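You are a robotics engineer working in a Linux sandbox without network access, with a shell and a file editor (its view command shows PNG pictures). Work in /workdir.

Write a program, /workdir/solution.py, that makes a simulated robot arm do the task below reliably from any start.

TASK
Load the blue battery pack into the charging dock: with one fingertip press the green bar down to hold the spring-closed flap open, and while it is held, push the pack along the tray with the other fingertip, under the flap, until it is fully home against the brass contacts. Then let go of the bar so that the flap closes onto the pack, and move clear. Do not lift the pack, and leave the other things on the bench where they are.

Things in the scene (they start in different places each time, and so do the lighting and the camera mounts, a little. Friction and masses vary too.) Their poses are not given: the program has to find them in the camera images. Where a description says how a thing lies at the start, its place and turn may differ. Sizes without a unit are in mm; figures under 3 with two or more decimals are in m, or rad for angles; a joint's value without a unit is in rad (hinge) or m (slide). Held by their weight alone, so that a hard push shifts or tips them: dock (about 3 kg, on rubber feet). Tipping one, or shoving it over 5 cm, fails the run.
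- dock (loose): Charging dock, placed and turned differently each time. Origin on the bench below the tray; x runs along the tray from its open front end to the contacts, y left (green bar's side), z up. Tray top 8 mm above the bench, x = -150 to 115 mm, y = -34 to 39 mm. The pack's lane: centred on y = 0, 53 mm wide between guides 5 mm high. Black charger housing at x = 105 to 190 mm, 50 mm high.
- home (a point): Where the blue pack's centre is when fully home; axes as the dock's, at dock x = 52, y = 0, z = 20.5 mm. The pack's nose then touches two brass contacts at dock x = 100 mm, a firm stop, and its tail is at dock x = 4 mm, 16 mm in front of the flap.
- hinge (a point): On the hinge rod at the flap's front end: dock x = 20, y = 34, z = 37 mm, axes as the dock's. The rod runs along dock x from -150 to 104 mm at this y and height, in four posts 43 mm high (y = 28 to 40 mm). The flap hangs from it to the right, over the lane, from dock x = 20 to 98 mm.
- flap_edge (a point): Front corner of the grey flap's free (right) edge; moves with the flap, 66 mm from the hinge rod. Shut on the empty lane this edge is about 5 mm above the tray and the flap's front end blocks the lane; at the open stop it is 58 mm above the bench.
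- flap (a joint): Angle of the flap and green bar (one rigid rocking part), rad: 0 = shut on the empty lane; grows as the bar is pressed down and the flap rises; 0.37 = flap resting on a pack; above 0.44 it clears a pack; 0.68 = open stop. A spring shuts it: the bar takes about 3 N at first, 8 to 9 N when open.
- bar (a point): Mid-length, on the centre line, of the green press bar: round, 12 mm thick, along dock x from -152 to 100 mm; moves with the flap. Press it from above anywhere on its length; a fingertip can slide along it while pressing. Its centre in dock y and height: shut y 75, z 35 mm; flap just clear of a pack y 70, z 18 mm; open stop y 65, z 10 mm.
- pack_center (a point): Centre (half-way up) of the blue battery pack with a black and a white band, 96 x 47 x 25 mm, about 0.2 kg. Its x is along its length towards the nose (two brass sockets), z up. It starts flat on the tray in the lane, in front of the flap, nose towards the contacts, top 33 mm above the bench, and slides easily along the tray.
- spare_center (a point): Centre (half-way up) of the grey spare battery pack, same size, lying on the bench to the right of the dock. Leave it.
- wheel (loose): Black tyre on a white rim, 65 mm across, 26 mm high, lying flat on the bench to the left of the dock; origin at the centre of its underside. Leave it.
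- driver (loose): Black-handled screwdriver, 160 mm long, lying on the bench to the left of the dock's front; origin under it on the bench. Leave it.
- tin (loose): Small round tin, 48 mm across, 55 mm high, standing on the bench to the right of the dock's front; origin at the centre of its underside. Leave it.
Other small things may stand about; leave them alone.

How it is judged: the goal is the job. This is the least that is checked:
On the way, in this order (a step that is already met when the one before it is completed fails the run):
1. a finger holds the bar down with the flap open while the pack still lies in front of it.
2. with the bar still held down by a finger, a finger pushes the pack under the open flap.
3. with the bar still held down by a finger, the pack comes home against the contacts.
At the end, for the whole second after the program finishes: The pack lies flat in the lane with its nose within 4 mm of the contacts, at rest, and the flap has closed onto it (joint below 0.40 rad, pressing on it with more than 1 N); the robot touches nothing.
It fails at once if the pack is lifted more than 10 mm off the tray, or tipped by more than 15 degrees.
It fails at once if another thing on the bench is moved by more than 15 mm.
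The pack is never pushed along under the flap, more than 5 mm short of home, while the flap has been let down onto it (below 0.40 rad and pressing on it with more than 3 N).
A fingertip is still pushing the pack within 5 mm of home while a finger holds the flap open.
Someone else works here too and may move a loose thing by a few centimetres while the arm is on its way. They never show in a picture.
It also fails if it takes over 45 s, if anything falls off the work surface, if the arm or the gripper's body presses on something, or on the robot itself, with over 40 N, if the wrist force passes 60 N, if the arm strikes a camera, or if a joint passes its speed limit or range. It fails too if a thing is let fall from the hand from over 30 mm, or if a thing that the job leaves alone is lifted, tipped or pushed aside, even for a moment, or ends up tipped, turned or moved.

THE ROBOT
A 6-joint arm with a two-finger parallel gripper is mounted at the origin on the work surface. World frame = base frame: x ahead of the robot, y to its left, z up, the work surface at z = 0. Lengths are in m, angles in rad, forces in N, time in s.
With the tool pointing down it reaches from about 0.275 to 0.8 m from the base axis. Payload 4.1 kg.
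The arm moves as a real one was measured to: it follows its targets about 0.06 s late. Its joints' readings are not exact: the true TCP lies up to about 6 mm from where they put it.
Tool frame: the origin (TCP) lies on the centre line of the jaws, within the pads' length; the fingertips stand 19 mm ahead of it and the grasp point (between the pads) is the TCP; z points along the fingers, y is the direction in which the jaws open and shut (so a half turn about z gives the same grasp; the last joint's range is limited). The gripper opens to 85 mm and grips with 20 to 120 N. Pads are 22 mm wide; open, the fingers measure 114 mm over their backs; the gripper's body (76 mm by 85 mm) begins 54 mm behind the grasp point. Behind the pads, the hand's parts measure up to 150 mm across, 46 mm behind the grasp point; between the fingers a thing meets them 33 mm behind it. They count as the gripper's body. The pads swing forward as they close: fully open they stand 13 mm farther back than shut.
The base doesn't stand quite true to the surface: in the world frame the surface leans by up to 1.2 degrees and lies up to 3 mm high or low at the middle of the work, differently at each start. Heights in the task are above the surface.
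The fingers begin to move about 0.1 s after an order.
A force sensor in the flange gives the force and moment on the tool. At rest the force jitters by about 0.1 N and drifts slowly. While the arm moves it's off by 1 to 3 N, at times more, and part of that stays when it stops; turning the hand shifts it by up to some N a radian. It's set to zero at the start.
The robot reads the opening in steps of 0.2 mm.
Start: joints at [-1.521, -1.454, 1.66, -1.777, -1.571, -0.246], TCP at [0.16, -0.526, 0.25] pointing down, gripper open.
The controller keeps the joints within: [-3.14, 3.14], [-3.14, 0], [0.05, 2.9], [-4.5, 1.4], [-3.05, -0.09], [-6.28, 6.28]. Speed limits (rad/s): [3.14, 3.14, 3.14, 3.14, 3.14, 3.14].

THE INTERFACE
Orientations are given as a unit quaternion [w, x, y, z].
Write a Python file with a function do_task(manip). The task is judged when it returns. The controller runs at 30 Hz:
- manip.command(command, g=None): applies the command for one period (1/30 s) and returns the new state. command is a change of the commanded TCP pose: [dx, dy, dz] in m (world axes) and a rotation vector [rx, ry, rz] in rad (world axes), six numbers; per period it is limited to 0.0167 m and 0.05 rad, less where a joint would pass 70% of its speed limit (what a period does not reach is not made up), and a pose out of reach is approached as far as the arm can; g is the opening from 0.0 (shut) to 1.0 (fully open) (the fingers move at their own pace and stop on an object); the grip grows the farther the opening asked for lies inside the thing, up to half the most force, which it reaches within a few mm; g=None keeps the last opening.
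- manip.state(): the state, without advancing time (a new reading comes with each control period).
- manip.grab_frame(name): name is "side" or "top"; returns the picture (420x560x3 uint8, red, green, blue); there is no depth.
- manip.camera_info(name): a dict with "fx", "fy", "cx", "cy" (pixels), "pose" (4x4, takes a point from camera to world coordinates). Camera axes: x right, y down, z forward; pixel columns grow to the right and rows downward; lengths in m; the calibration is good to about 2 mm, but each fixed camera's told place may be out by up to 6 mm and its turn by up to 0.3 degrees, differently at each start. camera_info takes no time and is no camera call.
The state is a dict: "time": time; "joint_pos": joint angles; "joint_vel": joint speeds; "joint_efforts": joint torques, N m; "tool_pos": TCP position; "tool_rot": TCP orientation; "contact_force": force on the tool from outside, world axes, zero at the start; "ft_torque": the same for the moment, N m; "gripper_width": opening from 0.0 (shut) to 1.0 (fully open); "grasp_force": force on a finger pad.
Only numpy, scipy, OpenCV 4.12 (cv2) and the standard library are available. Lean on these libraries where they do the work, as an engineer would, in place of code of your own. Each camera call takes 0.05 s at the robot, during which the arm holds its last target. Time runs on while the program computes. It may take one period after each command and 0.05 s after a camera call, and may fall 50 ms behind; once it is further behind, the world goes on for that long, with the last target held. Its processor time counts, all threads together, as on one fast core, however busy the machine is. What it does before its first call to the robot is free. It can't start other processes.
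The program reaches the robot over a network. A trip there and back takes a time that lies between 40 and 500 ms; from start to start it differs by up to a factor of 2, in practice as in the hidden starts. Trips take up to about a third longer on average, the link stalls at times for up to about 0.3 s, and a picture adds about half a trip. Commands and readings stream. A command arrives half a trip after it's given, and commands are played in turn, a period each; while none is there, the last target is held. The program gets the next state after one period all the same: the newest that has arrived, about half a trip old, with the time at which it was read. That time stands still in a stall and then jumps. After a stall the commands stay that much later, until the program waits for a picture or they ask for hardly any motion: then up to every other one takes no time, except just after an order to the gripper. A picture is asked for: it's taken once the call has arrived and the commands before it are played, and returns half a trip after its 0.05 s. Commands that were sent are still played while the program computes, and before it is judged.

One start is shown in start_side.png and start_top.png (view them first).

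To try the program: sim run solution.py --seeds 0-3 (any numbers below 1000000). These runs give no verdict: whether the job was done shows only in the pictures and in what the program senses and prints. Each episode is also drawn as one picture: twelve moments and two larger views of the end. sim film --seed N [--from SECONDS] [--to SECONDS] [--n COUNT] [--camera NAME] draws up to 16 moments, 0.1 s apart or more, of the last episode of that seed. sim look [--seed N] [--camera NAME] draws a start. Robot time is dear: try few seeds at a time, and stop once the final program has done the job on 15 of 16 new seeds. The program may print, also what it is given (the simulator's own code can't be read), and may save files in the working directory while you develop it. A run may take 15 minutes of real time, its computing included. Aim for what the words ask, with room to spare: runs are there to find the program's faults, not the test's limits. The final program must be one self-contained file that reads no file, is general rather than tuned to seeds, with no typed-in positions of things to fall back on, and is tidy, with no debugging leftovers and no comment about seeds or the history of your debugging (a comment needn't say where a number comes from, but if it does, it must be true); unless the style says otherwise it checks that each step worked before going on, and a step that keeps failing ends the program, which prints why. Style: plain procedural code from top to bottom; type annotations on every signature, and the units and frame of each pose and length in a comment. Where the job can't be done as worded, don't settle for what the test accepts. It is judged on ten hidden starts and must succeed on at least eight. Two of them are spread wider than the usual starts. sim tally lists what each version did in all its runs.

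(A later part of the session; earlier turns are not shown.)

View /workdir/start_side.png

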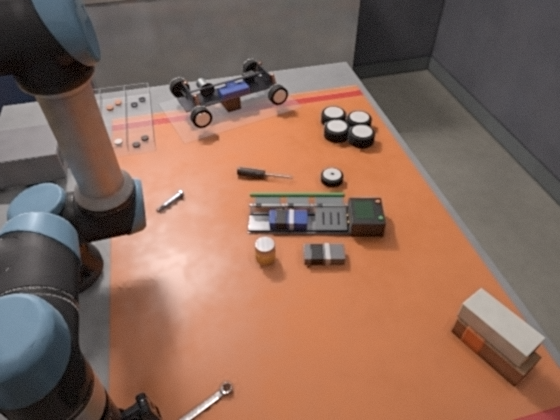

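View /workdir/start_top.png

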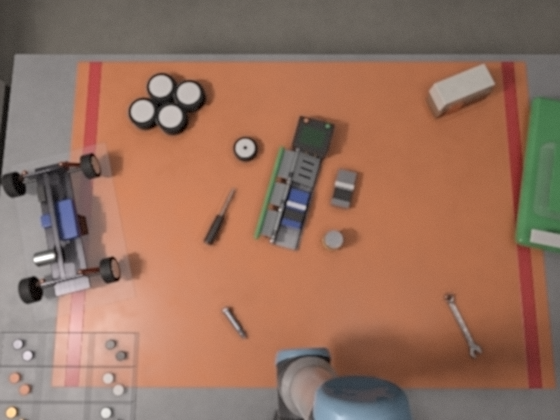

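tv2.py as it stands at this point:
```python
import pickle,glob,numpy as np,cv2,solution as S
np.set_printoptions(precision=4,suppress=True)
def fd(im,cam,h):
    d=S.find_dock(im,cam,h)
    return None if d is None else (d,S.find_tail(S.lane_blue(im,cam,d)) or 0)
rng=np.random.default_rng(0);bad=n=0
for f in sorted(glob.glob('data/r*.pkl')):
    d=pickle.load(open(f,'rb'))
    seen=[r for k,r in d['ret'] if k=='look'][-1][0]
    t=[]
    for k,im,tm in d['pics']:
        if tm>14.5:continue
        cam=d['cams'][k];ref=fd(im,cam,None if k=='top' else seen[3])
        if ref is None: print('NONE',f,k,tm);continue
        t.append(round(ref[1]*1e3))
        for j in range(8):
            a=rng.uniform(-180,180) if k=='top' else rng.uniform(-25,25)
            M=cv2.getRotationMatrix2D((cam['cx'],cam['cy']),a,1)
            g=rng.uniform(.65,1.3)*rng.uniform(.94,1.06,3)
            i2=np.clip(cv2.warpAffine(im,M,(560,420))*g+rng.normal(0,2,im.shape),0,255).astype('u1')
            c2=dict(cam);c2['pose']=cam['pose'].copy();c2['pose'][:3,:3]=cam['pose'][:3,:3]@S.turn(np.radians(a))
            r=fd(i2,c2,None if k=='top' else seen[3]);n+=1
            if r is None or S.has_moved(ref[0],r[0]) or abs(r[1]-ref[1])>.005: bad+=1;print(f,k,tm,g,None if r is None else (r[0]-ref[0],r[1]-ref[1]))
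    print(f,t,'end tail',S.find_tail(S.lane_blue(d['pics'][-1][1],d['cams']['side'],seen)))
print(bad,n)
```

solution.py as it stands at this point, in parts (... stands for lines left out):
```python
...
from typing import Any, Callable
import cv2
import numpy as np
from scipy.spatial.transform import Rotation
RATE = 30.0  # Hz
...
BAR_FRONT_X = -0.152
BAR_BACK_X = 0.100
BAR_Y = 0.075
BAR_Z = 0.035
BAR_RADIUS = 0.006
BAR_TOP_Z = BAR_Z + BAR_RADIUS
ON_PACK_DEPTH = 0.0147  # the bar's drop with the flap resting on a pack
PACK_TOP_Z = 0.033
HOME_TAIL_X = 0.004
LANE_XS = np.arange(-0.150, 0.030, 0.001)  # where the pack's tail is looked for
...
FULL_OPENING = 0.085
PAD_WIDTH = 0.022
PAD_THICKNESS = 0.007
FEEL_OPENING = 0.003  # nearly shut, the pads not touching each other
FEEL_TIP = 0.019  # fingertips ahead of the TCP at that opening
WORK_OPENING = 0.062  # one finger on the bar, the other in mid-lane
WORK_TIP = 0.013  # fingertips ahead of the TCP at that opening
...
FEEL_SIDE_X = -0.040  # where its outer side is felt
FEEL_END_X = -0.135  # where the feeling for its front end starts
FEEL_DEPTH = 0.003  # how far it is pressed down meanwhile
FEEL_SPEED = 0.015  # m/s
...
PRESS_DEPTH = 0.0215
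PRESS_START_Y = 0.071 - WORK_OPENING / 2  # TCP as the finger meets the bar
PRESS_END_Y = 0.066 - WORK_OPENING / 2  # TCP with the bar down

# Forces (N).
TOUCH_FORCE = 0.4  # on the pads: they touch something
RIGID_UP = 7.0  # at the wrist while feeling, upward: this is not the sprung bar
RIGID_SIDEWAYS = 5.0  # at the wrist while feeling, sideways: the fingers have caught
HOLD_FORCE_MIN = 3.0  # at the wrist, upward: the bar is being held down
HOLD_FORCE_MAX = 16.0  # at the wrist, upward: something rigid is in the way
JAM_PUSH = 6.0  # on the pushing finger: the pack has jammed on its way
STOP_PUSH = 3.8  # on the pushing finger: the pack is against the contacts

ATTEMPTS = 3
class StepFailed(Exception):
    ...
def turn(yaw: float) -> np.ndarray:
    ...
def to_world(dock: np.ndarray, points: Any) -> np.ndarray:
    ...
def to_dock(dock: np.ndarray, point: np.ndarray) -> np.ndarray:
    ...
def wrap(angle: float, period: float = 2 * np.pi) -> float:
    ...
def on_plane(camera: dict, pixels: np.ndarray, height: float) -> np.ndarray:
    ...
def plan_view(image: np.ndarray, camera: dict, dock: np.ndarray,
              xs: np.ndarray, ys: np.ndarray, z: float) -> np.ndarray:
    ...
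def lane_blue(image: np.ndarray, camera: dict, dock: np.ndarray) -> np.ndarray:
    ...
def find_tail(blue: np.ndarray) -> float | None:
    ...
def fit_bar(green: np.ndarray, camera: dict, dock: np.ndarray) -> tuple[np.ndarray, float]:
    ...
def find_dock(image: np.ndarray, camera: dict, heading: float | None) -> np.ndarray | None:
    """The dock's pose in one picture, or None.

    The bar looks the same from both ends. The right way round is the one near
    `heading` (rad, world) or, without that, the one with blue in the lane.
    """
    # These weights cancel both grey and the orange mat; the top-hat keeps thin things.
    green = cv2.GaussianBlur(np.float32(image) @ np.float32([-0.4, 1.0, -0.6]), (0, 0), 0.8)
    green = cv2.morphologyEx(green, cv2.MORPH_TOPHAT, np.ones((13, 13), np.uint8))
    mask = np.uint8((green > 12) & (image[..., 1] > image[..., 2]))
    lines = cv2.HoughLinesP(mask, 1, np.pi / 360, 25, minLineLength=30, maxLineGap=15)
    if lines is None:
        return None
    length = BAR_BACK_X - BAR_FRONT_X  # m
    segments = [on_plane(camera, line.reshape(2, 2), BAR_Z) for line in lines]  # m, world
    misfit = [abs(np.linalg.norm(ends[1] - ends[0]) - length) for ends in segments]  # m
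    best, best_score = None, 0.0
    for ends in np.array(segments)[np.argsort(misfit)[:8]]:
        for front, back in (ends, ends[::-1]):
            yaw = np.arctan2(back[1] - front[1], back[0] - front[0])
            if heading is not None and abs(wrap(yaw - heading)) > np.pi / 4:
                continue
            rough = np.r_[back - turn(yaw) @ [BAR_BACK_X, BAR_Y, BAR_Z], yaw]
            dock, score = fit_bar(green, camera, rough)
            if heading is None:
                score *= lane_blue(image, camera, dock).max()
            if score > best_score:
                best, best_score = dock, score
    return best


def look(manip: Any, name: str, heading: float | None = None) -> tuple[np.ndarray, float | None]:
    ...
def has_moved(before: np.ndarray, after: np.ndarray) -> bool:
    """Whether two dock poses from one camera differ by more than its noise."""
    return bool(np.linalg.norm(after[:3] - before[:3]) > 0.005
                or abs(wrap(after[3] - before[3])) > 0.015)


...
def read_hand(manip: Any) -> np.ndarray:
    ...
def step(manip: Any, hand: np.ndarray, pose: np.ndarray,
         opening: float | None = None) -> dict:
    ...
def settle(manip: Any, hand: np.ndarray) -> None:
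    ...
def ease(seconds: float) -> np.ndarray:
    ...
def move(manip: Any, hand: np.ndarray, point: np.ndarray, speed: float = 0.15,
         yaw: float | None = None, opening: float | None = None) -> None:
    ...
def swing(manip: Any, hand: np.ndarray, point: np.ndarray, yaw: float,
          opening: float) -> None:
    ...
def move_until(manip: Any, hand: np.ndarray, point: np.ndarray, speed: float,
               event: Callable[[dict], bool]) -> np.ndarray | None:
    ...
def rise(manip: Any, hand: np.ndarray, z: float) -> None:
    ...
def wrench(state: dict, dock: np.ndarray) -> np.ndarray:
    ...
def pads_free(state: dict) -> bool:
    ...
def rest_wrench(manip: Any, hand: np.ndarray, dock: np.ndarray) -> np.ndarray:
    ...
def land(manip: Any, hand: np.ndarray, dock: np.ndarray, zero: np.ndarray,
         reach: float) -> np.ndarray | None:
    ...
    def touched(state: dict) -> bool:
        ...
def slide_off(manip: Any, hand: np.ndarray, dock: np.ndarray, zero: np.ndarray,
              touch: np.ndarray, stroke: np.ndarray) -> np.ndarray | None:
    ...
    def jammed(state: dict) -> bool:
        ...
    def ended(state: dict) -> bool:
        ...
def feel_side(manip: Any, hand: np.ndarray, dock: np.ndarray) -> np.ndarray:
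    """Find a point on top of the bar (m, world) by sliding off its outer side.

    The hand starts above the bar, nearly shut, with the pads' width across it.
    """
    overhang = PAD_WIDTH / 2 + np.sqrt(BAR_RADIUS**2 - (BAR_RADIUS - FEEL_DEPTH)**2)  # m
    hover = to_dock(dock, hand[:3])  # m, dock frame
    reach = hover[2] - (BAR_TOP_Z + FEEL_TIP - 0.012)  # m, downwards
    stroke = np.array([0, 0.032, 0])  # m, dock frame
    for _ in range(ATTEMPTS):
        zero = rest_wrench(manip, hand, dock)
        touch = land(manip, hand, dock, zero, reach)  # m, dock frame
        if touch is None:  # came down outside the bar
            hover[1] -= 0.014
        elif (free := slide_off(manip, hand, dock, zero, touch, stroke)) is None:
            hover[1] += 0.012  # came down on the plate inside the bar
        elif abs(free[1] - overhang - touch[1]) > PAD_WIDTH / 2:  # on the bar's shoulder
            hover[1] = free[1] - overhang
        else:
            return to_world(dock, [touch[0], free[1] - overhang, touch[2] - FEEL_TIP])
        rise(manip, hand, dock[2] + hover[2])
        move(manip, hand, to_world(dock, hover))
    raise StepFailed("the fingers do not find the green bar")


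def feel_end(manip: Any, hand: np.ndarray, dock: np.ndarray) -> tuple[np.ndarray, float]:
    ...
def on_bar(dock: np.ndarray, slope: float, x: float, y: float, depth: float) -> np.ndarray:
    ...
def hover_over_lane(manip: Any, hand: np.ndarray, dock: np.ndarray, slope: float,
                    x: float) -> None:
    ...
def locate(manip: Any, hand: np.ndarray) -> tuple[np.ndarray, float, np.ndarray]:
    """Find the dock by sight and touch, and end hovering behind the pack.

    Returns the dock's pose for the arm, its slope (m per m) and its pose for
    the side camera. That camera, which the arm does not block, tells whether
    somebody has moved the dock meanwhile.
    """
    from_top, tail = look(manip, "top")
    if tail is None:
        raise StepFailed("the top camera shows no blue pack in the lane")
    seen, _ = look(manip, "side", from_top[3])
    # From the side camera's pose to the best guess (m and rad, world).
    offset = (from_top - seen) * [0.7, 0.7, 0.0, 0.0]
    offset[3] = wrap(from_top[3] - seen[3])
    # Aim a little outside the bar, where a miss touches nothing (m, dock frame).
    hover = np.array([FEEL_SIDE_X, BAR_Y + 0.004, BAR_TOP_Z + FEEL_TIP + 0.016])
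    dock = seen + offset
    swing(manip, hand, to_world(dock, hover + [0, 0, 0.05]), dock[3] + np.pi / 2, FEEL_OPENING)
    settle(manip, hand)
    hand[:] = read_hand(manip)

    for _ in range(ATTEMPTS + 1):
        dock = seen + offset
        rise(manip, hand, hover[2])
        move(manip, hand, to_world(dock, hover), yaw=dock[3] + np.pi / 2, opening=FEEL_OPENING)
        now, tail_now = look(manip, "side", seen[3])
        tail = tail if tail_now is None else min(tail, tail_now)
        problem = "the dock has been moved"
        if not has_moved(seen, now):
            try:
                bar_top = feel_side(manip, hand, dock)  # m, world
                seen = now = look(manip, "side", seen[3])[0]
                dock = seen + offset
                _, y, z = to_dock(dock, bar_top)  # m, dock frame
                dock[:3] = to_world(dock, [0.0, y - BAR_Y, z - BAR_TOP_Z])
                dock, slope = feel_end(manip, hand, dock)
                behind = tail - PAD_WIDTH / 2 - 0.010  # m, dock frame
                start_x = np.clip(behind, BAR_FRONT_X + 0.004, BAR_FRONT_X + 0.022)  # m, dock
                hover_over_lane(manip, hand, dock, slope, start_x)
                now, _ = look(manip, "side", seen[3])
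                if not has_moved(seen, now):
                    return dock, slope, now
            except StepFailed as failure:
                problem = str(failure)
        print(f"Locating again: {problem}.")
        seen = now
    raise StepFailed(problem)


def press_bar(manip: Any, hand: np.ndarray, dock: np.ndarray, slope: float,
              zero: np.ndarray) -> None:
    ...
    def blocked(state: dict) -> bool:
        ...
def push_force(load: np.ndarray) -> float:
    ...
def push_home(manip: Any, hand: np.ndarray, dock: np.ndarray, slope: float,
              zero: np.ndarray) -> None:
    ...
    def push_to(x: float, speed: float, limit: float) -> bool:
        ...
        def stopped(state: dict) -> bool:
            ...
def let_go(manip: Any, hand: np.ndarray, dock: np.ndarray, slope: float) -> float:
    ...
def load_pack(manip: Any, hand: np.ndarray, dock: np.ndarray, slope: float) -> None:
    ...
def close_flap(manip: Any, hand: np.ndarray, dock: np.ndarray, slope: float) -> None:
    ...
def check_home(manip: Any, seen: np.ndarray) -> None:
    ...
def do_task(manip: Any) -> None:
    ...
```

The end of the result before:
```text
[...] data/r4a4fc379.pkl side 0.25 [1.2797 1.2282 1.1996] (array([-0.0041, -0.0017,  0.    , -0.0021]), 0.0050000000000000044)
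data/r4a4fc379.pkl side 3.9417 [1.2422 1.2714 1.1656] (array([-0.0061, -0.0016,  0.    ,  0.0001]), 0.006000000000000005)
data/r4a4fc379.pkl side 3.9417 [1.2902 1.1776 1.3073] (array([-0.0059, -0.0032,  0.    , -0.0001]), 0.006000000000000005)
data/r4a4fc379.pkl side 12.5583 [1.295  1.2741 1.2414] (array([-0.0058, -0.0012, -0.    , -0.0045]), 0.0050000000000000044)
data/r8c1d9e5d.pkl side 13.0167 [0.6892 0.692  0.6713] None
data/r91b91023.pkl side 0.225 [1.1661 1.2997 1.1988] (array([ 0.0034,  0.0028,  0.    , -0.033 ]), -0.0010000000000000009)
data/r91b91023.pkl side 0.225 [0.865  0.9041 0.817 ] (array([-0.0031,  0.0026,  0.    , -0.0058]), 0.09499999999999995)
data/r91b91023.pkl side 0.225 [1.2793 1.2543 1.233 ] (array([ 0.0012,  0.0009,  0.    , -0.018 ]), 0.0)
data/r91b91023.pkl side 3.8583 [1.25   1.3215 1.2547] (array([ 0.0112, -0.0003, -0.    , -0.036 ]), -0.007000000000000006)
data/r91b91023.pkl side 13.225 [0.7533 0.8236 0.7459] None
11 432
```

```bash
cd /workdir; sed -i 's/^RIGID_SIDEWAYS = 5.0/RIGID_SIDEWAYS = 6.0/; s/(green > 12)/(green > 9)/; s/level < 6 /level < 5 /' solution.py; python3 tv2.py | grep -v 'end tail'; cat solution.py wrap.txt > dev.py; sim run dev.py --seeds 100
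```

```text
data/r30bd7b43.pkl side 13.2083 [1.2041 1.2841 1.1735] (array([-0.0061,  0.0025,  0.    , -0.0081]), 0.0050000000000000044)
data/r4a4fc379.pkl side 0.25 [1.2797 1.2282 1.1996] (array([-0.0049, -0.002 ,  0.    , -0.0025]), 0.0050000000000000044)
data/r4a4fc379.pkl side 3.9417 [1.2422 1.2714 1.1656] (array([-0.0061, -0.0016,  0.    ,  0.0003]), 0.006000000000000005)
data/r4a4fc379.pkl side 3.9417 [1.2902 1.1776 1.3073] (array([-0.0059, -0.0033, -0.    ,  0.0003]), 0.006000000000000005)
data/r4a4fc379.pkl side 12.5583 [1.295  1.2741 1.2414] (array([ 0.2109,  0.3351, -0.    , -0.4539]), 0.09899999999999995)
data/r91b91023.pkl side 0.225 [1.1661 1.2997 1.1988] (array([ 0.0048,  0.002 ,  0.    , -0.0231]), -0.0030000000000000027)
data/r91b91023.pkl side 0.225 [0.865  0.9041 0.817 ] (array([-0.0025,  0.0023,  0.    , -0.0054]), 0.09499999999999995)
data/r91b91023.pkl side 0.225 [1.2793 1.2543 1.233 ] (array([ 0.001 ,  0.0011,  0.    , -0.0213]), 0.0)
data/r91b91023.pkl side 3.8583 [1.25   1.3215 1.2547] (array([ 0.012 , -0.0009, -0.    , -0.0248]), -0.009000000000000008)
data/r91b91023.pkl side 13.225 [1.0066 0.9747 1.0424] (array([-0.002 ,  0.0001,  0.    , -0.0037]), 0.0050000000000000044)
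10 432
seed 100: ran (26.51 s)
  peaks (forces smoothed over 0.04 s; joint_speed as a share of its limit): {'wrist_N': 15.58, 'joint_speed': 0.46}
  printed:
      0.1 look [array([ 0.6505, -0.007 , -0.    , -0.3658]), np.float64(-0.086)]
      0.2 look [array([ 0.6472, -0.0067,  0.    , -0.3564]), np.float64(-0.084)]
      4.0 look [array([ 0.6467, -0.0065, -0.    , -0.3586]), np.float64(-0.083)]
      5.7 land [-0.0399  0.0789  0.0571]
      7.5 slide_off [-0.0397  0.1032  0.0544]
      7.5 feel_side [0.6433 0.0886 0.0381]
      7.6 look [array([ 0.646, -0.006,  0.   , -0.372]), np.float64(-0.082)]
      9.6 land [-0.1349  0.0749  0.0592]
     11.5 slide_off [-0.1591  0.0748  0.0564]
     11.5 feel_end [array([ 0.6538,  0.0036, -0.0029, -0.3815]), np.float64(0.0088)]
     13.9 look [array([ 0.6484, -0.0064,  0.    , -0.3578]), np.float64(-0.085)]
     16.4 press_bar None
    The pack met the contacts +0.1 mm from where they were expected.
     22.9 push_home None
     24.2 let_go 0.014796944504218493
    The bar came to rest 14.8 mm below its shut height.
    The pack is home and the hand is clear.
    data/r5b204314.pkl
seed 100 drawn, picture: /workdir/pics/film_31_100.png
1 run
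```

```bash
cd /workdir; python3 - <<'E'
import pickle,numpy as np,cv2,solution as S
d=pickle.load(open('data/r5b204314.pkl','rb'));cam=d['cams']['side']
seen=[r for n,r in d['ret'] if n=='look'][1][0]
rows=[]
for k,im,t in d['pics'][1:5]:
    xs=np.arange(-.2,.15,.0004);ys=np.arange(.115,.045,-.0004)
    g=cv2.GaussianBlur(np.float32(im)@np.float32([-.4,1,-.6]),(0,0),.8);g=cv2.morphologyEx(g,cv2.MORPH_TOPHAT,np.ones((13,13),'u1'))
    a=S.plan_view(im,cam,seen,xs,ys,.035).copy();b=np.clip(S.plan_view(g,cam,seen,xs,ys,.035)*8,0,255).astype('u1')
    r=np.hstack([a,np.dstack([b]*3)]);r[100,::4]=(255,255,0);rows.append(r)
    print(t,[S.find_dock(im,cam,seen[3])])
cv2.imwrite('z1.png',np.vstack(rows)[...,::-1])
E
```

View /workdir/z1.png

```text
0.2167 [array([ 6.47157153e-01, -6.68021324e-03,  1.38777878e-16, -3.56366768e-01])]
4.0 [array([ 6.46676265e-01, -6.53846805e-03, -8.32667268e-17, -3.58561759e-01])]
7.6417 [array([ 6.45997125e-01, -5.99394102e-03,  3.46944695e-17, -3.72044446e-01])]
13.875 [array([ 6.48353337e-01, -6.36487086e-03,  2.77555756e-17, -3.57780373e-01])]
```

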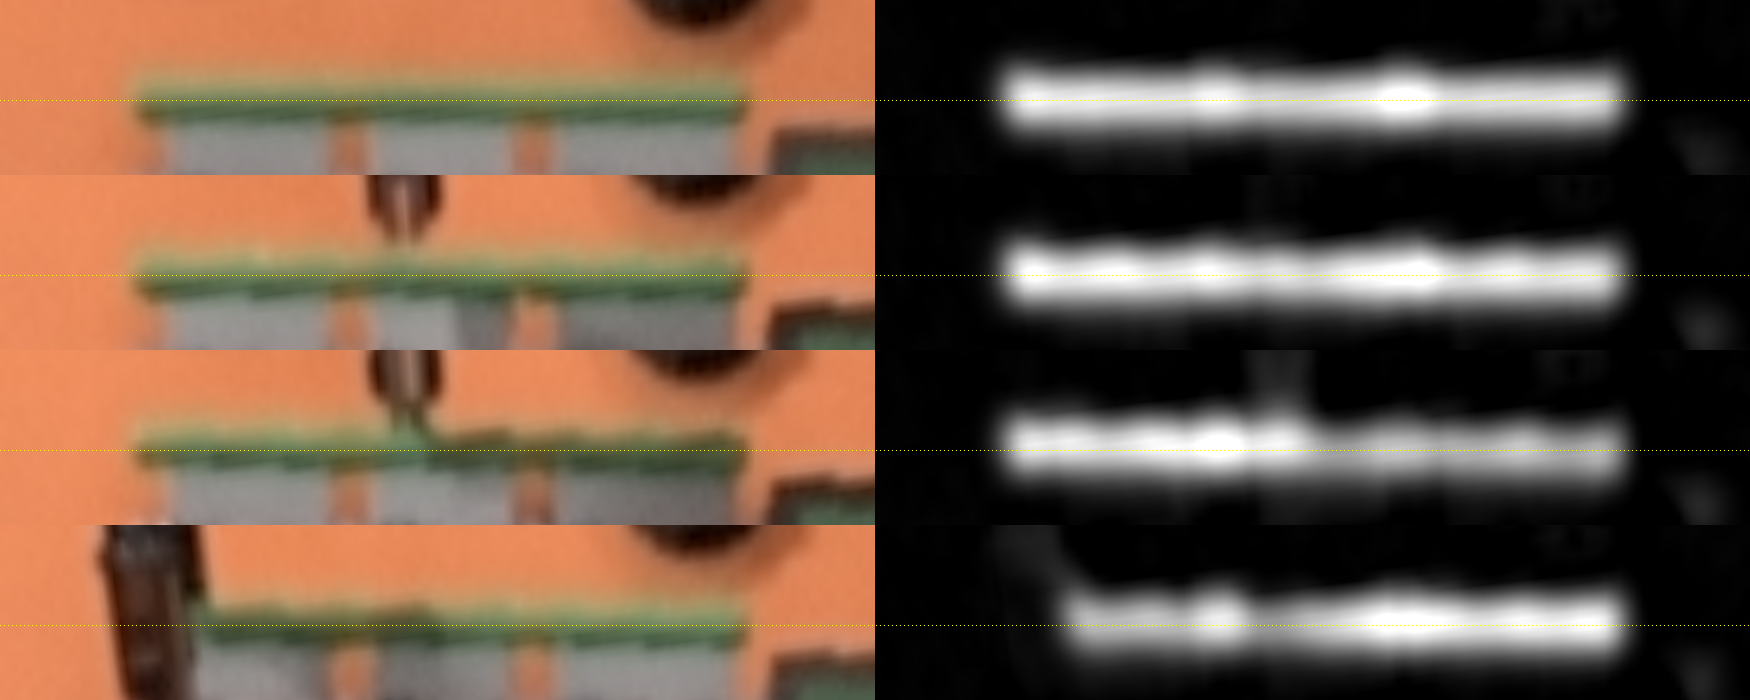

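```bash
cd /workdir; python3 - <<'E'
s=open('solution.py').read()
def rep(a,b):
    global s
    assert s.count(a)==1,a
    s=s.replace(a,b)
rep('''                bar_top = feel_side(manip, hand, dock)  # m, world
                seen = now = look(manip, "side", seen[3])[0]
                dock = seen + offset
                _, y, z = to_dock(dock, bar_top)  # m, dock frame
                dock[:3] = to_world(dock, [0.0, y - BAR_Y, z - BAR_TOP_Z])
''','''                dock = feel_side(manip, hand, dock)
''')
rep('''"""Find a point on top of the bar (m, world) by sliding off its outer side.
''','''"""Correct the dock's pose across the lane and in height, by touching the bar.
''')
rep('''            return to_world(dock, [touch[0], free[1] - overhang, touch[2] - FEEL_TIP])
''','''            error_y = free[1] - overhang - BAR_Y  # m, dock frame
            error_z = touch[2] - FEEL_TIP - BAR_TOP_Z  # m, dock frame
            return np.r_[to_world(dock, [0.0, error_y, error_z]), dock[3]]
''')
rep("before[3])) > 0.015)","before[3])) > 0.025)")
rep("before[:3]) > 0.005","before[:3]) > 0.006")
rep("differ by more than its noise.","differ by more than shadows explain.")
open('solution.py','w').write(s)
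E
cat solution.py; sim run solution.py --seeds 200-207
```

```text
"""Load the blue battery pack into the charging dock.

The cameras give the dock's pose to about a centimetre. Two light touches on
the sprung green bar refine it in the arm's own coordinates. One fingertip then
holds the bar down and slides along it while the other pushes the pack home.

Lengths are in m, angles in rad, forces in N, times in s. The world frame is the
robot's base frame. The dock frame has x along the lane towards the contacts,
y towards the green bar and z up from the bench. A "pose" is [x, y, z, yaw] in
the world frame. `hand` is always the commanded pose of the downward-pointing
TCP; the motion functions update it in place.
"""
from typing import Any, Callable

import cv2
import numpy as np
from scipy.spatial.transform import Rotation

RATE = 30.0  # Hz

# Dock and pack (m, dock frame, flap shut).
BAR_FRONT_X = -0.152
BAR_BACK_X = 0.100
BAR_Y = 0.075
BAR_Z = 0.035
BAR_RADIUS = 0.006
BAR_TOP_Z = BAR_Z + BAR_RADIUS
ON_PACK_DEPTH = 0.0147  # the bar's drop with the flap resting on a pack
PACK_TOP_Z = 0.033
HOME_TAIL_X = 0.004
LANE_XS = np.arange(-0.150, 0.030, 0.001)  # where the pack's tail is looked for

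# Hand (m, tool frame).
FULL_OPENING = 0.085
PAD_WIDTH = 0.022
PAD_THICKNESS = 0.007
FEEL_OPENING = 0.003  # nearly shut, the pads not touching each other
FEEL_TIP = 0.019  # fingertips ahead of the TCP at that opening
WORK_OPENING = 0.062  # one finger on the bar, the other in mid-lane
WORK_TIP = 0.013  # fingertips ahead of the TCP at that opening

# Feeling for the bar (m, dock frame).
FEEL_SIDE_X = -0.040  # where its outer side is felt
FEEL_END_X = -0.135  # where the feeling for its front end starts
FEEL_DEPTH = 0.003  # how far it is pressed down meanwhile
FEEL_SPEED = 0.015  # m/s

# Holding the flap open at about 0.56 rad, midway between clear and the stop
# (m, dock frame).
PRESS_DEPTH = 0.0215
PRESS_START_Y = 0.071 - WORK_OPENING / 2  # TCP as the finger meets the bar
PRESS_END_Y = 0.066 - WORK_OPENING / 2  # TCP with the bar down

# Forces (N).
TOUCH_FORCE = 0.4  # on the pads: they touch something
RIGID_UP = 7.0  # at the wrist while feeling, upward: this is not the sprung bar
RIGID_SIDEWAYS = 6.0  # at the wrist while feeling, sideways: the fingers have caught
HOLD_FORCE_MIN = 3.0  # at the wrist, upward: the bar is being held down
HOLD_FORCE_MAX = 16.0  # at the wrist, upward: something rigid is in the way
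JAM_PUSH = 6.0  # on the pushing finger: the pack has jammed on its way
STOP_PUSH = 3.8  # on the pushing finger: the pack is against the contacts

ATTEMPTS = 3


class StepFailed(Exception):
    """A step did not work; the message says why."""


# ------------------------------------------------------------------ geometry

def turn(yaw: float) -> np.ndarray:
    """Rotation matrix for `yaw` (rad) about z."""
    return Rotation.from_euler("z", yaw).as_matrix()


def to_world(dock: np.ndarray, points: Any) -> np.ndarray:
    """Dock-frame points (m) in the world frame (m), given the dock's pose."""
    return np.asarray(points) @ turn(dock[3]).T + dock[:3]


def to_dock(dock: np.ndarray, point: np.ndarray) -> np.ndarray:
    """A world-frame point (m) in the dock frame (m), given the dock's pose."""
    return (point - dock[:3]) @ turn(dock[3])


def wrap(angle: float, period: float = 2 * np.pi) -> float:
    """`angle` (rad) brought within half a period of zero."""
    return (angle + period / 2) % period - period / 2


# -------------------------------------------------------------------- vision

def on_plane(camera: dict, pixels: np.ndarray, height: float) -> np.ndarray:
    """World points (m) where the rays of `pixels` meet world z = `height` (m)."""
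    pose = np.asarray(camera["pose"])  # camera to world, m
    flat = (pixels - [camera["cx"], camera["cy"]]) / [camera["fx"], camera["fy"]]
    rays = np.c_[flat, np.ones(len(flat))] @ pose[:3, :3].T
    return pose[:3, 3] + rays * (height - pose[2, 3]) / rays[:, 2:]


def plan_view(image: np.ndarray, camera: dict, dock: np.ndarray,
              xs: np.ndarray, ys: np.ndarray, z: float) -> np.ndarray:
    """`image` sampled on the grid ys by xs at height z (m, dock frame)."""
    pose = np.asarray(camera["pose"])  # camera to world, m
    grid = np.stack(np.broadcast_arrays(xs, ys[:, None], z), axis=-1)
    seen = (to_world(dock, grid) - pose[:3, 3]) @ pose[:3, :3]  # m, camera frame
    cols = camera["fx"] * seen[..., 0] / seen[..., 2] + camera["cx"]
    rows = camera["fy"] * seen[..., 1] / seen[..., 2] + camera["cy"]
    return cv2.remap(image, np.float32(cols), np.float32(rows), cv2.INTER_LINEAR)


def lane_blue(image: np.ndarray, camera: dict, dock: np.ndarray) -> np.ndarray:
    """How blue the picture is at each of LANE_XS, at the height of the pack's top."""
    # The top's left part only, which the side camera does not confuse with the tail's face.
    ys = np.arange(0.004, 0.018, 0.001)  # m, dock frame
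    lane = plan_view(image, camera, dock, LANE_XS, ys, PACK_TOP_Z)
    return lane.mean(axis=0) @ [-0.5, -0.5, 1.0]


def find_tail(blue: np.ndarray) -> float | None:
    """Dock x (m) of the pack's tail from the lane's blueness; None if it has none."""
    contrast = blue - np.percentile(blue, 25)
    if blue.max() < 0 or contrast.max() < 12:
        return None
    return float(LANE_XS[np.argmax(contrast > 0.5 * contrast.max())])


def fit_bar(green: np.ndarray, camera: dict, dock: np.ndarray) -> tuple[np.ndarray, float]:
    """Refine a rough dock pose from the bar's centre line and its back end.

    Also returns how well a bar of the right length fits there (0: not at all).
    """
    xs = np.arange(BAR_FRONT_X - 0.050, BAR_BACK_X + 0.050, 0.001)  # m, dock frame
    ys = np.arange(-0.012, 0.0121, 0.0005)  # m, across the bar
    within = (xs > BAR_FRONT_X) & (xs < BAR_BACK_X)
    for _ in range(3):
        strip = plan_view(green, camera, dock, xs, BAR_Y + ys, BAR_Z)
        ridge = strip[np.abs(ys) < 0.004].mean(axis=0)
        level = np.percentile(ridge[within], 60)
        lit = within & (ridge > 0.6 * level)
        if level < 5 or lit.sum() < 130:
            return dock, 0.0
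        weight = np.clip(strip[:, lit] - 0.5 * ridge[lit], 0, None)
        centres = np.c_[xs[lit], ys @ weight / weight.sum(axis=0)] * 1000  # mm
        dx, dy, x0, y0 = cv2.fitLine(np.float32(centres), cv2.DIST_HUBER,
                                     0.3, 0.01, 0.001).ravel()
        # The best step from green to not green; the rounded end fades 2 mm early.
        end_x = xs[np.argmax(np.cumsum(ridge - 0.5 * level))] + 0.002  # m
        end_y = BAR_Y + y0 / 1000 + dy / dx * (end_x - x0 / 1000)  # m
        end = to_world(dock, [end_x, end_y, 0.0])  # m, world, on the bench
        yaw = dock[3] + np.arctan(dy / dx)
        dock = np.r_[end - turn(yaw) @ [BAR_BACK_X, BAR_Y, 0.0], wrap(yaw)]
    return dock, max(float(ridge[within].mean() - 2 * ridge[~within].mean()), 0.0)


def find_dock(image: np.ndarray, camera: dict, heading: float | None) -> np.ndarray | None:
    """The dock's pose in one picture, or None.

    The bar looks the same from both ends. The right way round is the one near
    `heading` (rad, world) or, without that, the one with blue in the lane.
    """
    # These weights cancel both grey and the orange mat; the top-hat keeps thin things.
    green = cv2.GaussianBlur(np.float32(image) @ np.float32([-0.4, 1.0, -0.6]), (0, 0), 0.8)
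    green = cv2.morphologyEx(green, cv2.MORPH_TOPHAT, np.ones((13, 13), np.uint8))
    mask = np.uint8((green > 9) & (image[..., 1] > image[..., 2]))
    lines = cv2.HoughLinesP(mask, 1, np.pi / 360, 25, minLineLength=30, maxLineGap=15)
    if lines is None:
        return None
    length = BAR_BACK_X - BAR_FRONT_X  # m
    segments = [on_plane(camera, line.reshape(2, 2), BAR_Z) for line in lines]  # m, world
    misfit = [abs(np.linalg.norm(ends[1] - ends[0]) - length) for ends in segments]  # m
    best, best_score = None, 0.0
    for ends in np.array(segments)[np.argsort(misfit)[:8]]:
        for front, back in (ends, ends[::-1]):
            yaw = np.arctan2(back[1] - front[1], back[0] - front[0])
            if heading is not None and abs(wrap(yaw - heading)) > np.pi / 4:
                continue
            rough = np.r_[back - turn(yaw) @ [BAR_BACK_X, BAR_Y, BAR_Z], yaw]
            dock, score = fit_bar(green, camera, rough)
            if heading is None:
                score *= lane_blue(image, camera, dock).max()
            if score > best_score:
                best, best_score = dock, score
    return best


def look(manip: Any, name: str, heading: float | None = None) -> tuple[np.ndarray, float | None]:
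    """The dock's pose as camera `name` sees it, given a rough `heading` (rad, world).

    Also returns the dock x (m) of the pack's tail, or None if glare hides it.
    """
    camera = manip.camera_info(name)
    for _ in range(ATTEMPTS):
        image = manip.grab_frame(name)
        if (dock := find_dock(image, camera, heading)) is not None:
            return dock, find_tail(lane_blue(image, camera, dock))
    raise StepFailed(f"the {name} camera does not show the dock")


def has_moved(before: np.ndarray, after: np.ndarray) -> bool:
    """Whether two dock poses from one camera differ by more than shadows explain."""
    return bool(np.linalg.norm(after[:3] - before[:3]) > 0.006
                or abs(wrap(after[3] - before[3])) > 0.025)


# -------------------------------------------------------------------- motion

def read_hand(manip: Any) -> np.ndarray:
    """The TCP's pose as the joints report it."""
    state = manip.state()
    x_axis = Rotation.from_quat(state["tool_rot"], scalar_first=True).apply([1, 0, 0])
    return np.r_[state["tool_pos"], np.arctan2(x_axis[1], x_axis[0])]


def step(manip: Any, hand: np.ndarray, pose: np.ndarray,
         opening: float | None = None) -> dict:
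    """Command the TCP to `pose` for one period; `opening` is in m."""
    change = pose - hand
    hand[:] = pose
    return manip.command([*change[:3], 0.0, 0.0, change[3]],
                         None if opening is None else opening / FULL_OPENING)


def settle(manip: Any, hand: np.ndarray) -> None:
    """Hold the target until fresh readings show the arm at rest near it."""
    last, quiet = manip.state(), 0
    for _ in range(int(1.5 * RATE)):
        state = step(manip, hand, hand)
        if state["time"] > last["time"]:
            position = np.asarray(state["tool_pos"])  # m, world
            still = np.linalg.norm(position - last["tool_pos"]) < 0.0002
            near = np.linalg.norm(position - hand[:3]) < 0.0015
            quiet = quiet + 1 if still and near else 0
        if quiet >= 2:
            return
        last = state


def ease(seconds: float) -> np.ndarray:
    """Fractions of a move, one per period, starting and ending at rest."""
    u = np.linspace(0, 1, int(np.ceil(seconds * RATE)) + 1)[1:]
    return u * u * (3 - 2 * u)


def move(manip: Any, hand: np.ndarray, point: np.ndarray, speed: float = 0.15,
         yaw: float | None = None, opening: float | None = None) -> None:
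    """Go straight to `point` (m, world) at a mean `speed` (m/s); opening in m."""
    start = hand.copy()  # pose, world
    change = np.r_[point - start[:3], 0.0 if yaw is None else wrap(yaw - start[3], np.pi)]
    for u in ease(max(np.linalg.norm(change[:3]) / speed, abs(change[3]) / 0.95, 0.3)):
        step(manip, hand, start + u * change, opening)


def swing(manip: Any, hand: np.ndarray, point: np.ndarray, yaw: float,
          opening: float) -> None:
    """Go round the base to `point` (m, world) and `yaw` (rad); opening in m."""
    # Radius (m), bearing (rad), height (m) and yaw (rad) about the world's z axis.
    start = np.r_[np.hypot(*hand[:2]), np.arctan2(hand[1], hand[0]), hand[2:]]
    goal = np.r_[np.hypot(*point[:2]), np.arctan2(point[1], point[0]), point[2],
                 hand[3] + wrap(yaw - hand[3], np.pi)]
    seconds = max(np.linalg.norm(point - hand[:3]) / 0.25, abs(goal[3] - start[3]) / 0.95, 0.3)
    for u in ease(seconds):
        radius, bearing, z, heading = start + u * (goal - start)
        pose = np.array([radius * np.cos(bearing), radius * np.sin(bearing), z, heading])
        step(manip, hand, pose, opening)


def move_until(manip: Any, hand: np.ndarray, point: np.ndarray, speed: float,
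               event: Callable[[dict], bool]) -> np.ndarray | None:
    """Go towards `point` (m, world) at `speed` (m/s) until `event` is true.

    Returns where the TCP was when it happened (m, world), or None. The target
    never runs far ahead of the last reading, so a slow link adds no overshoot.
    """
    lead = 0.0007 + 0.2 * speed  # m
    before = np.asarray(manip.state()["tool_pos"])  # m, world
    periods = int((3 * np.linalg.norm(point - hand[:3]) / speed + 2.0) * RATE)
    for _ in range(periods):
        rest = point - hand[:3]  # m, world
        distance = np.linalg.norm(rest)
        direction = rest / max(distance, 1e-9)
        room = lead - (hand[:3] - before) @ direction
        advance = max(min(speed / RATE, distance, room), 0.0)
        state = step(manip, hand, hand + np.r_[advance * direction, 0.0])
        position = np.asarray(state["tool_pos"])  # m, world
        if event(state):
            return (before + position) / 2
        if distance < 1e-6 and np.linalg.norm(position - point) < 0.0012:
            return None
        before = position
    raise StepFailed("the arm does not follow its target")


def rise(manip: Any, hand: np.ndarray, z: float) -> None:
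    """Go straight up to world height `z` (m), unless already above it."""
    if hand[2] < z:
        move(manip, hand, np.r_[hand[:2], z])


# --------------------------------------------------------------------- touch

def wrench(state: dict, dock: np.ndarray) -> np.ndarray:
    """Force (N) and moment (N m) on the tool, along the dock's axes."""
    return (np.array([state["contact_force"], state["ft_torque"]]) @ turn(dock[3])).ravel()


def pads_free(state: dict) -> bool:
    """Whether the finger pads touch nothing."""
    return bool(state["grasp_force"] < TOUCH_FORCE / 2)


def rest_wrench(manip: Any, hand: np.ndarray, dock: np.ndarray) -> np.ndarray:
    """Let the arm come to rest and return its mean wrench (dock axes)."""
    settle(manip, hand)
    return np.mean([wrench(step(manip, hand, hand), dock) for _ in range(4)], axis=0)


def land(manip: Any, hand: np.ndarray, dock: np.ndarray, zero: np.ndarray,
         reach: float) -> np.ndarray | None:
    """Go down at most `reach` (m); return the TCP at first touch (m, dock frame)."""
    def touched(state: dict) -> bool:
        upward = (wrench(state, dock) - zero)[2]  # N
        return bool(state["grasp_force"] > TOUCH_FORCE or upward > RIGID_UP)

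    touch = move_until(manip, hand, hand[:3] - [0, 0, reach], FEEL_SPEED, touched)  # m, world
    return None if touch is None else to_dock(dock, touch)


def slide_off(manip: Any, hand: np.ndarray, dock: np.ndarray, zero: np.ndarray,
              touch: np.ndarray, stroke: np.ndarray) -> np.ndarray | None:
    """Press the bar lightly at `touch` and slide by `stroke` (both m, dock frame).

    Returns the TCP (m, dock frame) where the bar slips out from under the
    fingertips; None if it does not, or if the fingers meet something rigid.
    """
    def jammed(state: dict) -> bool:
        load = wrench(state, dock) - zero
        return bool(np.hypot(*load[:2]) > RIGID_SIDEWAYS or load[2] > RIGID_UP)

    def ended(state: dict) -> bool:
        return pads_free(state) or jammed(state)

    start = touch - [0, 0, FEEL_DEPTH]  # m, dock frame
    if move_until(manip, hand, to_world(dock, start), FEEL_SPEED, jammed) is not None:
        return None
    free = move_until(manip, hand, to_world(dock, start + stroke), FEEL_SPEED, ended)  # m, world
    return None if free is None or jammed(manip.state()) else to_dock(dock, free)


def feel_side(manip: Any, hand: np.ndarray, dock: np.ndarray) -> np.ndarray:
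    """Correct the dock's pose across the lane and in height, by touching the bar.

    The hand starts above the bar, nearly shut, with the pads' width across it.
    """
    overhang = PAD_WIDTH / 2 + np.sqrt(BAR_RADIUS**2 - (BAR_RADIUS - FEEL_DEPTH)**2)  # m
    hover = to_dock(dock, hand[:3])  # m, dock frame
    reach = hover[2] - (BAR_TOP_Z + FEEL_TIP - 0.012)  # m, downwards
    stroke = np.array([0, 0.032, 0])  # m, dock frame
    for _ in range(ATTEMPTS):
        zero = rest_wrench(manip, hand, dock)
        touch = land(manip, hand, dock, zero, reach)  # m, dock frame
        if touch is None:  # came down outside the bar
            hover[1] -= 0.014
        elif (free := slide_off(manip, hand, dock, zero, touch, stroke)) is None:
            hover[1] += 0.012  # came down on the plate inside the bar
        elif abs(free[1] - overhang - touch[1]) > PAD_WIDTH / 2:  # on the bar's shoulder
            hover[1] = free[1] - overhang
        else:
            error_y = free[1] - overhang - BAR_Y  # m, dock frame
            error_z = touch[2] - FEEL_TIP - BAR_TOP_Z  # m, dock frame
            return np.r_[to_world(dock, [0.0, error_y, error_z]), dock[3]]
        rise(manip, hand, dock[2] + hover[2])
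        move(manip, hand, to_world(dock, hover))
    raise StepFailed("the fingers do not find the green bar")


def feel_end(manip: Any, hand: np.ndarray, dock: np.ndarray) -> tuple[np.ndarray, float]:
    """Correct the dock's pose along the lane, by touching the bar's front end.

    Also returns the bench's slope along the lane (m per m).
    """
    hover_z = BAR_TOP_Z + FEEL_TIP + 0.008  # m, dock frame
    rise(manip, hand, dock[2] + hover_z)
    move(manip, hand, to_world(dock, [FEEL_END_X, BAR_Y, hover_z]))
    zero = rest_wrench(manip, hand, dock)
    touch = land(manip, hand, dock, zero, 0.014)  # m, dock frame
    if touch is None:
        raise StepFailed("the bar's front part is not where it was seen")
    free = slide_off(manip, hand, dock, zero, touch, np.array([-0.048, 0, 0]))  # m, dock frame
    if free is None:
        raise StepFailed("the fingers do not find the bar's front end")
    slope = (touch[2] - FEEL_TIP - BAR_TOP_Z) / (FEEL_END_X - FEEL_SIDE_X)
    error_x = free[0] + FEEL_OPENING / 2 + PAD_THICKNESS - BAR_FRONT_X  # m, dock frame
    return np.r_[to_world(dock, [error_x, 0, 0]), dock[3]], float(np.clip(slope, -0.045, 0.045))


# ----------------------------------------------------------------- the steps

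def on_bar(dock: np.ndarray, slope: float, x: float, y: float, depth: float) -> np.ndarray:
    """The TCP (m, world) at dock x, y (m), the open tips `depth` (m) below the shut bar's top."""
    return to_world(dock, [x, y, BAR_TOP_Z + WORK_TIP + slope * (x - FEEL_SIDE_X) - depth])


def hover_over_lane(manip: Any, hand: np.ndarray, dock: np.ndarray, slope: float,
                    x: float) -> None:
    """Bring the open fingers above the bar and the lane at dock `x` (m)."""
    high = on_bar(dock, slope, x, PRESS_START_Y, -0.020)  # m, world
    rise(manip, hand, high[2])
    move(manip, hand, high, yaw=dock[3], opening=WORK_OPENING)
    move(manip, hand, on_bar(dock, slope, x, PRESS_START_Y, -0.006))


def locate(manip: Any, hand: np.ndarray) -> tuple[np.ndarray, float, np.ndarray]:
    """Find the dock by sight and touch, and end hovering behind the pack.

    Returns the dock's pose for the arm, its slope (m per m) and its pose for
    the side camera. That camera, which the arm does not block, tells whether
    somebody has moved the dock meanwhile.
    """
    from_top, tail = look(manip, "top")
    if tail is None:
        raise StepFailed("the top camera shows no blue pack in the lane")
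    seen, _ = look(manip, "side", from_top[3])
    # From the side camera's pose to the best guess (m and rad, world).
    offset = (from_top - seen) * [0.7, 0.7, 0.0, 0.0]
    offset[3] = wrap(from_top[3] - seen[3])
    # Aim a little outside the bar, where a miss touches nothing (m, dock frame).
    hover = np.array([FEEL_SIDE_X, BAR_Y + 0.004, BAR_TOP_Z + FEEL_TIP + 0.016])
    dock = seen + offset
    swing(manip, hand, to_world(dock, hover + [0, 0, 0.05]), dock[3] + np.pi / 2, FEEL_OPENING)
    settle(manip, hand)
    hand[:] = read_hand(manip)

    for _ in range(ATTEMPTS + 1):
        dock = seen + offset
        rise(manip, hand, hover[2])
        move(manip, hand, to_world(dock, hover), yaw=dock[3] + np.pi / 2, opening=FEEL_OPENING)
        now, tail_now = look(manip, "side", seen[3])
        tail = tail if tail_now is None else min(tail, tail_now)
        problem = "the dock has been moved"
        if not has_moved(seen, now):
            try:
                dock = feel_side(manip, hand, dock)
                dock, slope = feel_end(manip, hand, dock)
                behind = tail - PAD_WIDTH / 2 - 0.010  # m, dock frame
                start_x = np.clip(behind, BAR_FRONT_X + 0.004, BAR_FRONT_X + 0.022)  # m, dock
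                hover_over_lane(manip, hand, dock, slope, start_x)
                now, _ = look(manip, "side", seen[3])
                if not has_moved(seen, now):
                    return dock, slope, now
            except StepFailed as failure:
                problem = str(failure)
        print(f"Locating again: {problem}.")
        seen = now
    raise StepFailed(problem)


def press_bar(manip: Any, hand: np.ndarray, dock: np.ndarray, slope: float,
              zero: np.ndarray) -> None:
    """Press the bar down, following it inwards, and check that it is held."""
    def blocked(state: dict) -> bool:
        return bool((wrench(state, dock) - zero)[2] > HOLD_FORCE_MAX)

    x = to_dock(dock, hand[:3])[0]  # m, dock frame
    for y, depth in ((PRESS_START_Y, 0.4 * PRESS_DEPTH), (PRESS_END_Y, PRESS_DEPTH)):
        point = on_bar(dock, slope, x, y, depth)  # m, world
        if move_until(manip, hand, point, FEEL_SPEED, blocked) is not None:
            raise StepFailed("something rigid stopped the fingers on their way down")
    if (rest_wrench(manip, hand, dock) - zero)[2] < HOLD_FORCE_MIN:
        raise StepFailed("the finger is not holding the bar")


def push_force(load: np.ndarray) -> float:
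    """The pack's resistance (N), from the wrench on the tool (dock axes).

    The two fingers' drags add up in the force and oppose each other in the
    moment about z, which separates the pack's push from the bar's friction.
    """
    lever = (WORK_OPENING + PAD_THICKNESS) / 2  # m, tool frame
    return float(-(load[0] + load[5] / lever) / 2)


def push_home(manip: Any, hand: np.ndarray, dock: np.ndarray, slope: float,
              zero: np.ndarray) -> None:
    """Slide along the held bar, pushing the pack until it meets the contacts."""
    def push_to(x: float, speed: float, limit: float) -> bool:
        """Push to dock `x` (m) at `speed` (m/s); true if over `limit` (N) stops it."""
        def stopped(state: dict) -> bool:
            return pads_free(state) or push_force(wrench(state, dock) - zero) > limit

        goal = on_bar(dock, slope, x, PRESS_END_Y, PRESS_DEPTH)  # m, world
        for _ in range(2 * ATTEMPTS):
            stop = move_until(manip, hand, goal, speed, stopped)  # m, world
            if pads_free(manip.state()):
                raise StepFailed("the finger slipped off the bar")
            if stop is None:
                return False
            if push_force(rest_wrench(manip, hand, dock) - zero) > 0.7 * limit:
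                return True  # a jolt would have died away by now
        raise StepFailed("the pack keeps catching")

    home_x = HOME_TAIL_X - PAD_WIDTH / 2  # m, dock frame, TCP with the pack home
    if not (push_to(home_x - 0.005, 0.030, JAM_PUSH) or push_to(home_x + 0.006, 0.0025, STOP_PUSH)):
        raise StepFailed("the pack did not meet the contacts")
    short = home_x - to_dock(dock, read_hand(manip)[:3])[0]  # m, along the lane
    if short > 0.004:
        raise StepFailed(f"the pack jammed {short * 1000:.0f} mm short of home")
    print(f"The pack met the contacts {-short * 1000:+.1f} mm from where they were expected.")


def let_go(manip: Any, hand: np.ndarray, dock: np.ndarray, slope: float) -> float:
    """Back away from the pack, then let the bar up gently.

    Returns how far below its shut height (m) the bar stopped following the finger.
    """
    move(manip, hand, hand[:3] - turn(dock[3]) @ [0.004, 0, 0], speed=0.012)
    x = to_dock(dock, hand[:3])[0]  # m, dock frame
    above = on_bar(dock, slope, x, PRESS_START_Y, -0.006)  # m, world
    free = move_until(manip, hand, above, FEEL_SPEED, pads_free)  # m, world
    move(manip, hand, above, speed=0.05)
    return 0.0 if free is None else float(above[2] - 0.006 - free[2])


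def load_pack(manip: Any, hand: np.ndarray, dock: np.ndarray, slope: float) -> None:
    """Open the flap and push the pack home; try once more if that fails."""
    for _ in range(2):
        zero = rest_wrench(manip, hand, dock)
        try:
            press_bar(manip, hand, dock, slope, zero)
            push_home(manip, hand, dock, slope, zero)
            return
        except StepFailed as failure:
            problem = str(failure)
            print(f"Backing off: {problem}.")
            let_go(manip, hand, dock, slope)
            x = max(to_dock(dock, hand[:3])[0] - 0.006, BAR_FRONT_X)  # m, dock frame
            hover_over_lane(manip, hand, dock, slope, x)
    raise StepFailed(problem)


def close_flap(manip: Any, hand: np.ndarray, dock: np.ndarray, slope: float) -> None:
    """Let go of the bar and check that the flap comes to rest on the pack."""
    depth = let_go(manip, hand, dock, slope)  # m, below the shut bar
    print(f"The bar came to rest {depth * 1000:.1f} mm below its shut height.")
    if abs(depth - ON_PACK_DEPTH) > 0.003:
        raise StepFailed("the flap did not come to rest on the pack")


def check_home(manip: Any, seen: np.ndarray) -> None:
    """Check roughly that the pack is still home; `seen` is the side camera's dock pose."""
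    blue = lane_blue(manip.grab_frame("side"), manip.camera_info("side"), seen)
    tail = find_tail(blue)  # m, dock frame
    if tail is None or abs(tail - HOME_TAIL_X) > 0.010:
        raise StepFailed("the side camera does not show the pack at home")


def do_task(manip: Any) -> None:
    """Load the pack into the dock, or stop clear of it and print why not."""
    hand = read_hand(manip)  # pose, world
    clear_z = 0.15  # m, world
    try:
        dock, slope, seen = locate(manip, hand)
        load_pack(manip, hand, dock, slope)
        close_flap(manip, hand, dock, slope)
        rise(manip, hand, clear_z)
        check_home(manip, seen)
        print("The pack is home and the hand is clear.")
    except StepFailed as failure:
        print(f"Stopped: {failure}.")
        rise(manip, hand, clear_z)
    settle(manip, hand)
seed 200: ran (24.64 s)
  peaks (forces smoothed over 0.04 s; joint_speed as a share of its limit): {'wrist_N': 17.53, 'joint_speed': 0.42}
  printed:
    The pack met the contacts -1.2 mm from where they were expected.
    The bar came to rest 14.7 mm below its shut height.
    The pack is home and the hand is clear.
seed 201: ran (25.77 s)
  peaks (forces smoothed over 0.04 s; joint_speed as a share of its limit): {'wrist_N': 17.86, 'joint_speed': 0.42}
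  printed:
    The pack met the contacts -0.4 mm from where they were expected.
    The bar came to rest 15.1 mm below its shut height.
    The pack is home and the hand is clear.
seed 202: ran (25.02 s)
  peaks (forces smoothed over 0.04 s; joint_speed as a share of its limit): {'wrist_N': 17.41, 'joint_speed': 0.43}
  printed:
    The pack met the contacts -0.6 mm from where they were expected.
    The bar came to rest 14.6 mm below its shut height.
    The pack is home and the hand is clear.
seed 203: ran (25.83 s)
  peaks (forces smoothed over 0.04 s; joint_speed as a share of its limit): {'wrist_N': 19.7, 'joint_speed': 0.42}
  printed:
    The pack met the contacts -1.2 mm from where they were expected.
    The bar came to rest 14.9 mm below its shut height.
    The pack is home and the hand is clear.
seed 204: ran (25.4 s)
  peaks (forces smoothed over 0.04 s; joint_speed as a share of its limit): {'wrist_N': 16.77, 'joint_speed': 0.42}
  printed:
    The pack met the contacts -1.0 mm from where they were expected.
    The bar came to rest 15.1 mm below its shut height.
    The pack is home and the hand is clear.
seed 205: ran (25.31 s)
  peaks (forces smoothed over 0.04 s; joint_speed as a share of its limit): {'wrist_N': 20.78, 'joint_speed': 0.42}
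  printed:
    The pack met the contacts -0.8 mm from where they were expected.
    The bar came to rest 15.2 mm below its shut height.
    The pack is home and the hand is clear.
seed 206: ran (24.88 s)
  peaks (forces smoothed over 0.04 s; joint_speed as a share of its limit): {'wrist_N': 16.66, 'joint_speed': 0.42}
  printed:
    The pack met the contacts -1.2 mm from where they were expected.
    The bar came to rest 14.9 mm below its shut height.
    The pack is home and the hand is clear.
seed 207: ran (23.78 s)
  peaks (forces smoothed over 0.04 s; joint_speed as a share of its limit): {'wrist_N': 17.91, 'joint_speed': 0.42}
  printed:
    The pack met the contacts -0.4 mm from where they were expected.
    The bar came to rest 15.0 mm below its shut height.
    The pack is home and the hand is clear.
seed 200 drawn, picture: /workdir/pics/film_39_200.png
seed 201 drawn, picture: /workdir/pics/film_39_201.png
seed 202 drawn, picture: /workdir/pics/film_39_202.png
seed 203 drawn, picture: /workdir/pics/film_39_203.png
seed 204 drawn, picture: /workdir/pics/film_39_204.png
seed 205 drawn, picture: /workdir/pics/film_39_205.png
seed 206 drawn, picture: /workdir/pics/film_39_206.png
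seed 207 drawn, picture: /workdir/pics/film_39_207.png
8 run
```

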